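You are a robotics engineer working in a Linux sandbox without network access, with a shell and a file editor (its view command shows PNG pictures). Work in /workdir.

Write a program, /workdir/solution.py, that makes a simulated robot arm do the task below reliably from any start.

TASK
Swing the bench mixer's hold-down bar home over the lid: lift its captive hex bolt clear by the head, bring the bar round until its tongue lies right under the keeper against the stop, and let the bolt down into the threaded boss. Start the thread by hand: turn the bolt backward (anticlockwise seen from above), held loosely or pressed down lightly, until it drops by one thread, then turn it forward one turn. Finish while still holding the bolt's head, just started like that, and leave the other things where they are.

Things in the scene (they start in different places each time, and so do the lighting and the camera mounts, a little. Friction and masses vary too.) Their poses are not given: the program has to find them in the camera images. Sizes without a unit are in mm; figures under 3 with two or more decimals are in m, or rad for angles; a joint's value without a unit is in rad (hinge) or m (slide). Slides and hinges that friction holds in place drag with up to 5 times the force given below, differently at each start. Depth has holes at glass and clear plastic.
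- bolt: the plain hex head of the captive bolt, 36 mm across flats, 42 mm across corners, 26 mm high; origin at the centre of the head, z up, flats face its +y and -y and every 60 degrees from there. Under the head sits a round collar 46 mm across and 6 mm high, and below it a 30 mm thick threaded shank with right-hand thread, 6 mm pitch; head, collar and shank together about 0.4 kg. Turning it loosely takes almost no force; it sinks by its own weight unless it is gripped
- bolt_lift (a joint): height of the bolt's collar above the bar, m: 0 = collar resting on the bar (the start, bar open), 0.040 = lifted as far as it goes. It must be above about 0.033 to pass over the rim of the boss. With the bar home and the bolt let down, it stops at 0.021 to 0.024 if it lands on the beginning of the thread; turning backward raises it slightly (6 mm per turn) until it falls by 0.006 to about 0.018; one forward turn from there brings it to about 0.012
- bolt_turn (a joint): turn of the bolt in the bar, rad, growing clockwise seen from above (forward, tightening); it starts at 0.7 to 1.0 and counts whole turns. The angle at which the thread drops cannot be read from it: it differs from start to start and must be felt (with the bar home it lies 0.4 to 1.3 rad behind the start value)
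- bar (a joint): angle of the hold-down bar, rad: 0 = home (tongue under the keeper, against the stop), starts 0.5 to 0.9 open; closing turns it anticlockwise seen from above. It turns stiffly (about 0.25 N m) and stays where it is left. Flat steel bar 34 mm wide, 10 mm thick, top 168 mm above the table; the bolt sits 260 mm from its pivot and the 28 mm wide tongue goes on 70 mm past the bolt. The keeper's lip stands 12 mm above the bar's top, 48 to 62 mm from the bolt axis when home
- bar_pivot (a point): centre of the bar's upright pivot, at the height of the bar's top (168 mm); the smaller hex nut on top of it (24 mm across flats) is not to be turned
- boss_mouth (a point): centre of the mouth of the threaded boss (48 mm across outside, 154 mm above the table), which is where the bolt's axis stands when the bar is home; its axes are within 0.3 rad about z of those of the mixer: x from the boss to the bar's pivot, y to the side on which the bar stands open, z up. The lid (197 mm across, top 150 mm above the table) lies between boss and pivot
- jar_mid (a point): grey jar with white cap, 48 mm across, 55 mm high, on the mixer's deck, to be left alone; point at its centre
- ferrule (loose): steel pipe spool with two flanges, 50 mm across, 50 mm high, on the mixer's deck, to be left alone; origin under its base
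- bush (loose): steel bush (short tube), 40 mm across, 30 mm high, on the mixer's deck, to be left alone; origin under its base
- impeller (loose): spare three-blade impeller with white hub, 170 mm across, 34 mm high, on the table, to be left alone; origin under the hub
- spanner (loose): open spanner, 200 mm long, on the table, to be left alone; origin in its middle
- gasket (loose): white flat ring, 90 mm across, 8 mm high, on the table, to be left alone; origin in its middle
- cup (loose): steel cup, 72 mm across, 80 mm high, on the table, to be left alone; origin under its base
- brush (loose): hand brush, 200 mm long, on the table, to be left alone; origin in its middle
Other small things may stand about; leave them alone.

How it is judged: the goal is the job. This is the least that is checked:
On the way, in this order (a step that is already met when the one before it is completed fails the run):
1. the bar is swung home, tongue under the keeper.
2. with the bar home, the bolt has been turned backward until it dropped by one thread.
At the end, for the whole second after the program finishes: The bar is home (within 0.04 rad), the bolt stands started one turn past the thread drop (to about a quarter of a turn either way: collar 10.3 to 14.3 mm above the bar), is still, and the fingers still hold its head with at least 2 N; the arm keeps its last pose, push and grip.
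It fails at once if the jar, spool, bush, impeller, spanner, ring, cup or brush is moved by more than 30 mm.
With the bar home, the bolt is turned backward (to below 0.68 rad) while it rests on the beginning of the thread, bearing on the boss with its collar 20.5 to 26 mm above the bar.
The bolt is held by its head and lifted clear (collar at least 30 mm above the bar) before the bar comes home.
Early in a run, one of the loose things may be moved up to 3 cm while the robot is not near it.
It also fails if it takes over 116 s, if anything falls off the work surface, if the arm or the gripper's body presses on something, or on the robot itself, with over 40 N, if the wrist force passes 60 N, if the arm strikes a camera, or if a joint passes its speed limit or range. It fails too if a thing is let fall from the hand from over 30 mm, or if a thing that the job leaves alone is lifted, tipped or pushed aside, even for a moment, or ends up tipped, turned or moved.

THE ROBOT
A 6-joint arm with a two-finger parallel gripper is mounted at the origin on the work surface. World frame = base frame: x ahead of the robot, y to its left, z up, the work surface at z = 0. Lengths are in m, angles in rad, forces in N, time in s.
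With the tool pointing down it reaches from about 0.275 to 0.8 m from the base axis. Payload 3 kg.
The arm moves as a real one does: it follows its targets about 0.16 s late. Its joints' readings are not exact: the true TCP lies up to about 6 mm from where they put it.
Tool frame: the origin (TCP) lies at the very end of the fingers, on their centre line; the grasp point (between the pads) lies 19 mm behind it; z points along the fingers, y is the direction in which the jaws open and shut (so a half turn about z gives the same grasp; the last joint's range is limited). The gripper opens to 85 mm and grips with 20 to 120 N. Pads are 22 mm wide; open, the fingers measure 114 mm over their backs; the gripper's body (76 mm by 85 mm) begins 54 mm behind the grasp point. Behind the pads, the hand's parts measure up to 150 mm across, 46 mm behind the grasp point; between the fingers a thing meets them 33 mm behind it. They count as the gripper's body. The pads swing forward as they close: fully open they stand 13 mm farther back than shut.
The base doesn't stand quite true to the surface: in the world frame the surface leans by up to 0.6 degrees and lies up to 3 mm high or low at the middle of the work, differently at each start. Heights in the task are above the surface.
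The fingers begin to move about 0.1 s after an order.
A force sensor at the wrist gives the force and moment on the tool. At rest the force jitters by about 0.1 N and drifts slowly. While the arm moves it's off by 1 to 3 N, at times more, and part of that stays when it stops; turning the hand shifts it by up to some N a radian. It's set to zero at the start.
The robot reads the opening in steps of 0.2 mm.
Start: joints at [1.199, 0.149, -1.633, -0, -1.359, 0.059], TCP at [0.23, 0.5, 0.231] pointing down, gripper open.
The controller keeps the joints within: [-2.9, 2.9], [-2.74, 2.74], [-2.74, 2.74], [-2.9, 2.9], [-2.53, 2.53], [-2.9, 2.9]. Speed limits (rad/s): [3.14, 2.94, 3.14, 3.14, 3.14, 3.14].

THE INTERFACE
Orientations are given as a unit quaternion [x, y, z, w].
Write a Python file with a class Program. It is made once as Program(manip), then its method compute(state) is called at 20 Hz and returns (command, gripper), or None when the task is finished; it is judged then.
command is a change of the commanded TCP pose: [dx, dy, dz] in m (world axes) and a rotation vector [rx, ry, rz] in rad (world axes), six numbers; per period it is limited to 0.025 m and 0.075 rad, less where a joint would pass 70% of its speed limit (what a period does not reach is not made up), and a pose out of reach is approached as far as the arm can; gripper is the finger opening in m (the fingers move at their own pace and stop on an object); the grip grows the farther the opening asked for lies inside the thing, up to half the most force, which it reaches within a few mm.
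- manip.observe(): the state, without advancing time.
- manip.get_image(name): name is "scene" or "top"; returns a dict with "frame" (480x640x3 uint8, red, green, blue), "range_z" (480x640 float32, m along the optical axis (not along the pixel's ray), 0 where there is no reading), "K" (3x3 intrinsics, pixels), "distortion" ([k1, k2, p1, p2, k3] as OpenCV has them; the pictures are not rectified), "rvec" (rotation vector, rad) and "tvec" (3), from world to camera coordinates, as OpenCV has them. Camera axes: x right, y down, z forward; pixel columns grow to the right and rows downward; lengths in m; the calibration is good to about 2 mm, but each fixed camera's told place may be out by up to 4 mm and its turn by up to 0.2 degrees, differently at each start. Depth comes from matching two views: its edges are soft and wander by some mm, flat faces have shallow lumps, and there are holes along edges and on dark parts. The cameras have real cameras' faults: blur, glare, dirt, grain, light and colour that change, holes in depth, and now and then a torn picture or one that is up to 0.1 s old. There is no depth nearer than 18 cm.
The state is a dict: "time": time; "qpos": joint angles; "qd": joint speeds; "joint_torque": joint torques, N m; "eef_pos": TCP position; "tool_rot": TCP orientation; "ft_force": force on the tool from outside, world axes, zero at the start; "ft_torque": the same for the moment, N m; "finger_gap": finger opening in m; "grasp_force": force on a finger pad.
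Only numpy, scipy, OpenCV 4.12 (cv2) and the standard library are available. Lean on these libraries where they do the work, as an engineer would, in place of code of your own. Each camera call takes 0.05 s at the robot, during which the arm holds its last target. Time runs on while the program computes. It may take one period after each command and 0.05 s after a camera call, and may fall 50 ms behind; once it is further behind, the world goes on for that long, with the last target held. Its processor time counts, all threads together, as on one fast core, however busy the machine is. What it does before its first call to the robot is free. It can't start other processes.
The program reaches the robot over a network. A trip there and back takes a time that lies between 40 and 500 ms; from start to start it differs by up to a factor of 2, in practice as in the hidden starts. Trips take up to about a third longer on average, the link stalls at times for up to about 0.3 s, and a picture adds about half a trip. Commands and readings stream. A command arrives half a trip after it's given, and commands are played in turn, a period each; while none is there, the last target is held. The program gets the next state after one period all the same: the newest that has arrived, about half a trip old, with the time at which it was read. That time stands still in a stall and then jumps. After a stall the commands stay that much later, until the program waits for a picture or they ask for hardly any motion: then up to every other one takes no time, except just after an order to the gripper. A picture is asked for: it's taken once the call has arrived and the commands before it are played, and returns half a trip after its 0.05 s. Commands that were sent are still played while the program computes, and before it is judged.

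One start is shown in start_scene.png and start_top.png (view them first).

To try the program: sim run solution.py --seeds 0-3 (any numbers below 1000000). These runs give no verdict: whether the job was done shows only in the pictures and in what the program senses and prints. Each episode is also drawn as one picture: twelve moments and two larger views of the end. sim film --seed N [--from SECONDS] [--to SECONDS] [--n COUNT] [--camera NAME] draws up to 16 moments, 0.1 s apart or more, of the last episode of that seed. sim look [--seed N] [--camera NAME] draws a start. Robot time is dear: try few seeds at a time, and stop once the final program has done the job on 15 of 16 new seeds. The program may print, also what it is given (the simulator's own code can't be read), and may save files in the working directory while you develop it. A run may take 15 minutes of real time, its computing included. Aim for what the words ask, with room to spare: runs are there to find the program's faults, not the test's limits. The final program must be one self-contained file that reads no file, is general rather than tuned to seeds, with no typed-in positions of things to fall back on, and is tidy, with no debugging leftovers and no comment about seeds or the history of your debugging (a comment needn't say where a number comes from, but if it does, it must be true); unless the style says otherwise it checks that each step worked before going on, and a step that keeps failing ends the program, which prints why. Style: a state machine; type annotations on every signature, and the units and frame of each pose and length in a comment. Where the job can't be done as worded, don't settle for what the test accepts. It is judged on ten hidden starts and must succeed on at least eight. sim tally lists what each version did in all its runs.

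View /workdir/start_scene.png

View /workdir/start_top.png

```bash
cd /workdir; ls -la; sim --help; sim run --help; sim look --help; sim film --help; nproc; python3 -c "import cv2,scipy,matplotlib;print(cv2.__version__)"
```

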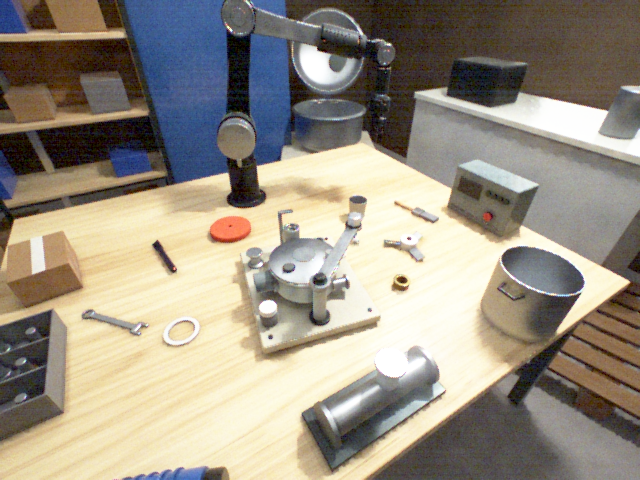

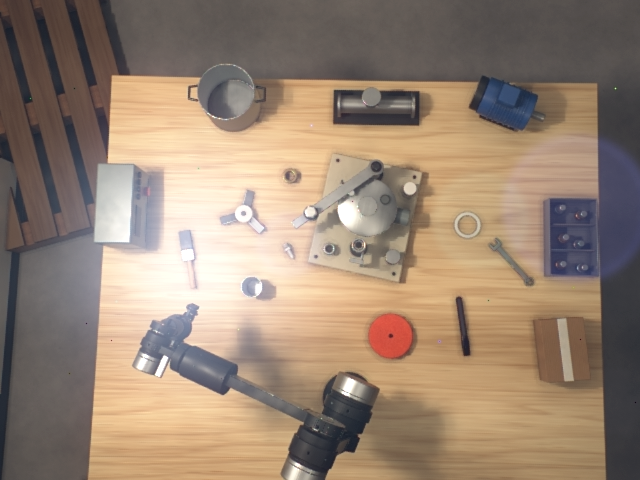

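```text
total 864
drwxr-xr-x  3 agent agent   4096 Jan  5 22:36 .
drwxr-xr-x 23 root  root    4096 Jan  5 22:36 ..
drwxr-xr-x  2 agent agent   4096 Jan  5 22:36 pics
-rw-r--r--  1 agent agent 522066 Jan  1  1970 start_scene.png
-rw-r--r--  1 agent agent 347152 Jan  1  1970 start_top.png
usage: sim [-h] {run,look,film,tally} ...

positional arguments:
  {run,look,film,tally}

options:
  -h, --help            show this help message and exit
usage: sim run [-h] [--seeds SEEDS] [--film] program

positional arguments:
  program

options:
  -h, --help     show this help message and exit
  --seeds SEEDS
  --film
usage: sim look [-h] [--seed SEED] [--camera CAMERA]

options:
  -h, --help       show this help message and exit
  --seed SEED
  --camera CAMERA
usage: sim film [-h] [--seed SEED] [--from START] [--to STOP] [--n N]
                [--camera CAMERA]

options:
  -h, --help       show this help message and exit
  --seed SEED
  --from START
  --to STOP
  --n N
  --camera CAMERA
4
Traceback (most recent call last):
  File "<string>", line 1, in <module>
    import cv2,scipy,matplotlib;print(cv2.__version__)
    ^^^^^^^^^^^^^^^^^^^^^^^^^^^
ModuleNotFoundError: No module named 'matplotlib'
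```

```bash
cd /workdir; mkdir -p data; cat > cap.py <<'E'
import numpy as np, pickle, time, os
class Program:
    def __init__(s, manip):
        s.m=manip
    def compute(s, st):
        d={'st':st,'top':[],'scene':[],'t':[]}
        for i in range(5):
            for n in ('top','scene'):
                d[n].append(s.m.get_image(n)); d['t'].append(s.m.observe()['time'])
        k=int(abs(d['top'][0]['tvec']).sum()*1e6)
        pickle.dump(d,open('/workdir/data/c%d.pkl'%k,'wb'))
        print(k,st,d['t'])
        for n in ('top','scene'):
            print({a:b for a,b in d[n][0].items() if a not in('frame','range_z')})
        return None
E
time sim run cap.py --seeds 0-5; ls data pics; sim tally
```

```text
seed 0: ran (5.85 s)
  peaks (forces smoothed over 0.04 s; joint_speed as a share of its limit): {'wrist_N': 0.02, 'joint_speed': 0.0}
  printed:
    3151943 {'time': 0.0, 'qpos': array([ 1.19887167e+00,  1.49594573e-01, -1.63348616e+00,  9.07992095e-05,
           -1.35949495e+00,  5.88240217e-02]), 'qd': array([ 0.00070116, -0.00040435, -0.00134534, -0.00030046, -0.00178654,
           -0.0004243 ]), 'joint_torque': array([-2.47097890e-02, -3.48997390e+01,  2.52640067e+01, -7.04805652e-01,
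           -3.38074833e-02,  5.37386583e-03]), 'eef_pos': array([0.22957   , 0.49955398, 0.23078432]), 'tool_rot': array([ 8.41893166e-01,  5.39644006e-01, -4.23598805e-04,  2.53221041e-04]), 'ft_force': array([0., 0., 0.]), 'ft_torque': array([-3.56565550e-05, -5.01699120e-04,  3.03483015e-04]), 'grasp_force': 0.0, 'finger_gap': 0.085332} [0.2667, 0.7167, 1.2, 1.6167, 2.0583, 2.5333, 2.9667, 3.4667, 3.9, 4.4333]
    {'K': array([[760.6,   0. , 347.9],
           [  0. , 760.6, 228.9],
           [  0. ,   0. ,   1. ]]), 'distortion': array([0.0874, 0.    , 0.    , 0.    , 0.    ]), 'rvec': array([ 2.14894976, -2.162429  ,  0.12677299]), 'tvec': array([0.00260249, 0.58448496, 2.56485605])}
    {'K': array([[328.8,   0. , 319.5],
           [  0. , 328.8, 239.5],
           [  0. ,   0. ,   1. ]]), 'distortion': array([-0.0076,  0.0103,  0.    ,  0.    ,  0.    ]), 'rvec': array([ 2.00332404,  1.16065617, -0.54080773]), 'tvec': array([-0.29234745, -0.20925845,  1.43708031])}
seed 1: ran (5.65 s)
  peaks (forces smoothed over 0.04 s; joint_speed as a share of its limit): {'wrist_N': 0.04, 'joint_speed': 0.0}
  printed:
    3197686 {'time': 0.0, 'qpos': array([ 1.19891484e+00,  1.49622351e-01, -1.63353725e+00,  5.70739255e-05,
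           -1.35948817e+00,  5.89178182e-02]), 'qd': array([-0.00022502,  0.00012508, -0.00173447,  0.00022519,  0.00117799,
            0.00156004]), 'joint_torque': array([-2.04335769e-01, -2.52841108e+01,  2.53454742e+01, -7.15535792e-01,
            5.70549926e-04,  1.27002228e-02]), 'eef_pos': array([0.22955072, 0.49954084, 0.23074556]), 'tool_rot': array([ 8.41904900e-01,  5.39625666e-01, -4.43028156e-04,  2.87783482e-04]), 'ft_force': array([0., 0., 0.]), 'ft_torque': array([0.00581498, 0.00387643, 0.00219115]), 'grasp_force': 0.0, 'finger_gap': 0.085332} [0.3, 0.6667, 1.1917, 1.625, 2.0333, 2.4667, 2.8833, 3.325, 3.7417, 4.2333]
    {'K': array([[760.6,   0. , 347.9],
           [  0. , 760.6, 228.9],
           [  0. ,   0. ,   1. ]]), 'distortion': array([0.0874, 0.    , 0.    , 0.    , 0.    ]), 'rvec': array([ 2.13730311, -2.18127744,  0.12495579]), 'tvec': array([0.027489  , 0.58125387, 2.58894407])}
    {'K': array([[328.8,   0. , 319.5],
           [  0. , 328.8, 239.5],
           [  0. ,   0. ,   1. ]]), 'distortion': array([-0.0076,  0.0103,  0.    ,  0.    ,  0.    ]), 'rvec': array([ 1.98403385,  1.10741214, -0.55054586]), 'tvec': array([-0.31430781, -0.18573793,  1.42538954])}
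seed 2: ran (7.09 s)
  peaks (forces smoothed over 0.04 s; joint_speed as a share of its limit): {'wrist_N': 0.03, 'joint_speed': 0.0}
  printed:
    3185443 {'time': 0.0, 'qpos': array([ 1.19895363e+00,  1.49629322e-01, -1.63351242e+00,  8.73826459e-05,
           -1.35952288e+00,  5.89461887e-02]), 'qd': array([-5.30517646e-04, -6.41126188e-04,  1.33157507e-03,  6.55743880e-05,
            6.86714538e-04, -1.08368127e-03]), 'joint_torque': array([ 1.72657878e-02, -2.55845276e+01,  2.52457157e+01, -7.02127149e-01,
           -3.70043459e-02, -9.92095135e-03]), 'eef_pos': array([0.22952212, 0.49955206, 0.23075249]), 'tool_rot': array([ 8.41903803e-01,  5.39627368e-01, -4.58550922e-04,  2.80776514e-04]), 'ft_force': array([0., 0., 0.]), 'ft_torque': array([-8.92665110e-05,  8.44789272e-04,  6.37050058e-04]), 'grasp_force': 0.0, 'finger_gap': 0.085332} [0.35, 0.95, 1.5, 2.125, 2.6833, 3.25, 3.85, 4.3417, 5.0333, 5.6167]
    {'K': array([[760.6,   0. , 347.9],
           [  0. , 760.6, 228.9],
           [  0. ,   0. ,   1. ]]), 'distortion': array([0.0874, 0.    , 0.    , 0.    , 0.    ]), 'rvec': array([ 2.17453461, -2.1415481 ,  0.14400029]), 'tvec': array([-0.01077848,  0.58960387,  2.58506102])}
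    {'K': array([[328.8,   0. , 319.5],
           [  0. , 328.8, 239.5],
           [  0. ,   0. ,   1. ]]), 'distortion': array([-0.0076,  0.0103,  0.    ,  0.    ,  0.    ]), 'rvec': array([ 2.00661275,  1.16109916, -0.56775498]), 'tvec': array([-0.27925092, -0.22249765,  1.44498609])}
seed 3: ran (6.58 s)
  peaks (forces smoothed over 0.04 s; joint_speed as a share of its limit): {'wrist_N': 0.02, 'joint_speed': 0.0}
  printed:
    3160045 {'time': 0.0, 'qpos': array([ 1.19891014e+00,  1.49622578e-01, -1.63354789e+00,  8.10805810e-05,
           -1.35943674e+00,  5.88991013e-02]), 'qd': array([-8.45423668e-04,  9.52606364e-04,  1.76461646e-04,  1.01250626e-03,
            3.62500209e-05, -1.05854946e-03]), 'joint_torque': array([ 2.30396519e-01, -2.55839329e+01,  2.00716536e+01, -6.67045791e-01,
           -2.88056534e-02, -2.01506971e-03]), 'eef_pos': array([0.22955032, 0.49955328, 0.23073899]), 'tool_rot': array([ 8.41902489e-01,  5.39629447e-01, -4.33536886e-04,  2.66360403e-04]), 'ft_force': array([0., 0., 0.]), 'ft_torque': array([-0.00457781,  0.00071701,  0.00348978]), 'grasp_force': 0.0, 'finger_gap': 0.085332} [0.3667, 0.825, 1.4167, 1.9, 2.4, 2.9167, 3.4917, 4.075, 4.625, 5.125]
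    {'K': array([[760.6,   0. , 347.9],
           [  0. , 760.6, 228.9],
           [  0. ,   0. ,   1. ]]), 'distortion': array([0.0874, 0.    , 0.    , 0.    , 0.    ]), 'rvec': array([ 2.18113863, -2.13153243,  0.12465653]), 'tvec': array([0.00922729, 0.56389625, 2.58692176])}
    {'K': array([[328.8,   0. , 319.5],
           [  0. , 328.8, 239.5],
           [  0. ,   0. ,   1. ]]), 'distortion': array([-0.0076,  0.0103,  0.    ,  0.    ,  0.    ]), 'rvec': array([ 2.00858052,  1.16114775, -0.54516696]), 'tvec': array([-0.28499034, -0.22864301,  1.44312938])}
seed 4: ran (5.41 s)
  peaks (forces smoothed over 0.04 s; joint_speed as a share of its limit): {'wrist_N': 0.02, 'joint_speed': 0.0}
  printed:
    3188576 {'time': 0.0, 'qpos': array([ 1.19892074e+00,  1.49623781e-01, -1.63352455e+00,  1.12944179e-04,
           -1.35948077e+00,  5.88965547e-02]), 'qd': array([-0.00023616,  0.00041538, -0.0005682 , -0.0007472 , -0.00077223,
            0.00019837]), 'joint_torque': array([-1.36623561e-01, -3.46114237e+01,  2.53375930e+01, -7.06622525e-01,
           -2.50775342e-02, -7.45170731e-03]), 'eef_pos': array([0.22953413, 0.49955512, 0.23074827]), 'tool_rot': array([ 8.41900742e-01,  5.39632160e-01, -4.51552326e-04,  2.60206960e-04]), 'ft_force': array([0., 0., 0.]), 'ft_torque': array([ 0.00081207, -0.00151884,  0.00710741]), 'grasp_force': 0.0, 'finger_gap': 0.085332} [0.3083, 0.7333, 1.1083, 1.4667, 1.9, 2.3, 2.7583, 3.1417, 3.5833, 3.9667]
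    {'K': array([[760.6,   0. , 347.9],
           [  0. , 760.6, 228.9],
           [  0. ,   0. ,   1. ]]), 'distortion': array([0.0874, 0.    , 0.    , 0.    , 0.    ]), 'rvec': array([ 2.17072126, -2.14252966,  0.12684239]), 'tvec': array([0.00817903, 0.58625615, 2.59414171])}
    {'K': array([[328.8,   0. , 319.5],
           [  0. , 328.8, 239.5],
           [  0. ,   0. ,   1. ]]), 'distortion': array([-0.0076,  0.0103,  0.    ,  0.    ,  0.    ]), 'rvec': array([ 1.98164901,  1.14396814, -0.58202872]), 'tvec': array([-0.29577034, -0.17310115,  1.44648132])}
seed 5: ran (4.94 s)
  peaks (forces smoothed over 0.04 s; joint_speed as a share of its limit): {'wrist_N': 0.02, 'joint_speed': 0.0}
  printed:
    3160608 {'time': 0.0, 'qpos': array([ 1.19892434e+00,  1.49592458e-01, -1.63353126e+00,  2.97289281e-05,
           -1.35947004e+00,  5.88520003e-02]), 'qd': array([ 4.98721304e-04,  1.81333925e-03, -8.15347413e-04, -1.39817468e-03,
            7.12988240e-04, -9.22712056e-05]), 'joint_torque': array([-4.63849360e-02, -3.50691571e+01,  2.52211785e+01, -6.95515550e-01,
           -5.46917926e-02,  6.36274233e-03]), 'eef_pos': array([0.22955761, 0.49954941, 0.23076626]), 'tool_rot': array([ 8.41883038e-01,  5.39659800e-01, -4.13332596e-04,  2.82693341e-04]), 'ft_force': array([0., 0., 0.]), 'ft_torque': array([-0.00684011, -0.00240574, -0.00058356]), 'grasp_force': 0.0, 'finger_gap': 0.085332} [0.4417, 0.75, 1.1, 1.45, 1.7583, 2.1583, 2.5167, 2.85, 3.2083, 3.5333]
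    {'K': array([[760.6,   0. , 347.9],
           [  0. , 760.6, 228.9],
           [  0. ,   0. ,   1. ]]), 'distortion': array([0.0874, 0.    , 0.    , 0.    , 0.    ]), 'rvec': array([ 2.14274705, -2.17494507,  0.12890245]), 'tvec': array([0.00965345, 0.57353386, 2.57742152])}
    {'K': array([[328.8,   0. , 319.5],
           [  0. , 328.8, 239.5],
           [  0. ,   0. ,   1. ]]), 'distortion': array([-0.0076,  0.0103,  0.    ,  0.    ,  0.    ]), 'rvec': array([ 1.98404004,  1.15169144, -0.52856188]), 'tvec': array([-0.30103926, -0.20965836,  1.43461324])}
6 run
data:
c3151943.pkl
c3160045.pkl
c3160608.pkl
c3185443.pkl
c3188576.pkl
c3197686.pkl

pics:
version 1, cap.py: 6 runs, on seeds 0-5; peak wrist force 0 N, highest fall 0 mm, largest shift of a thing to be left alone 0 mm
The program as it stands hasn't run.

real	0m27.518s
user	0m0.023s
sys	0m0.012s
```

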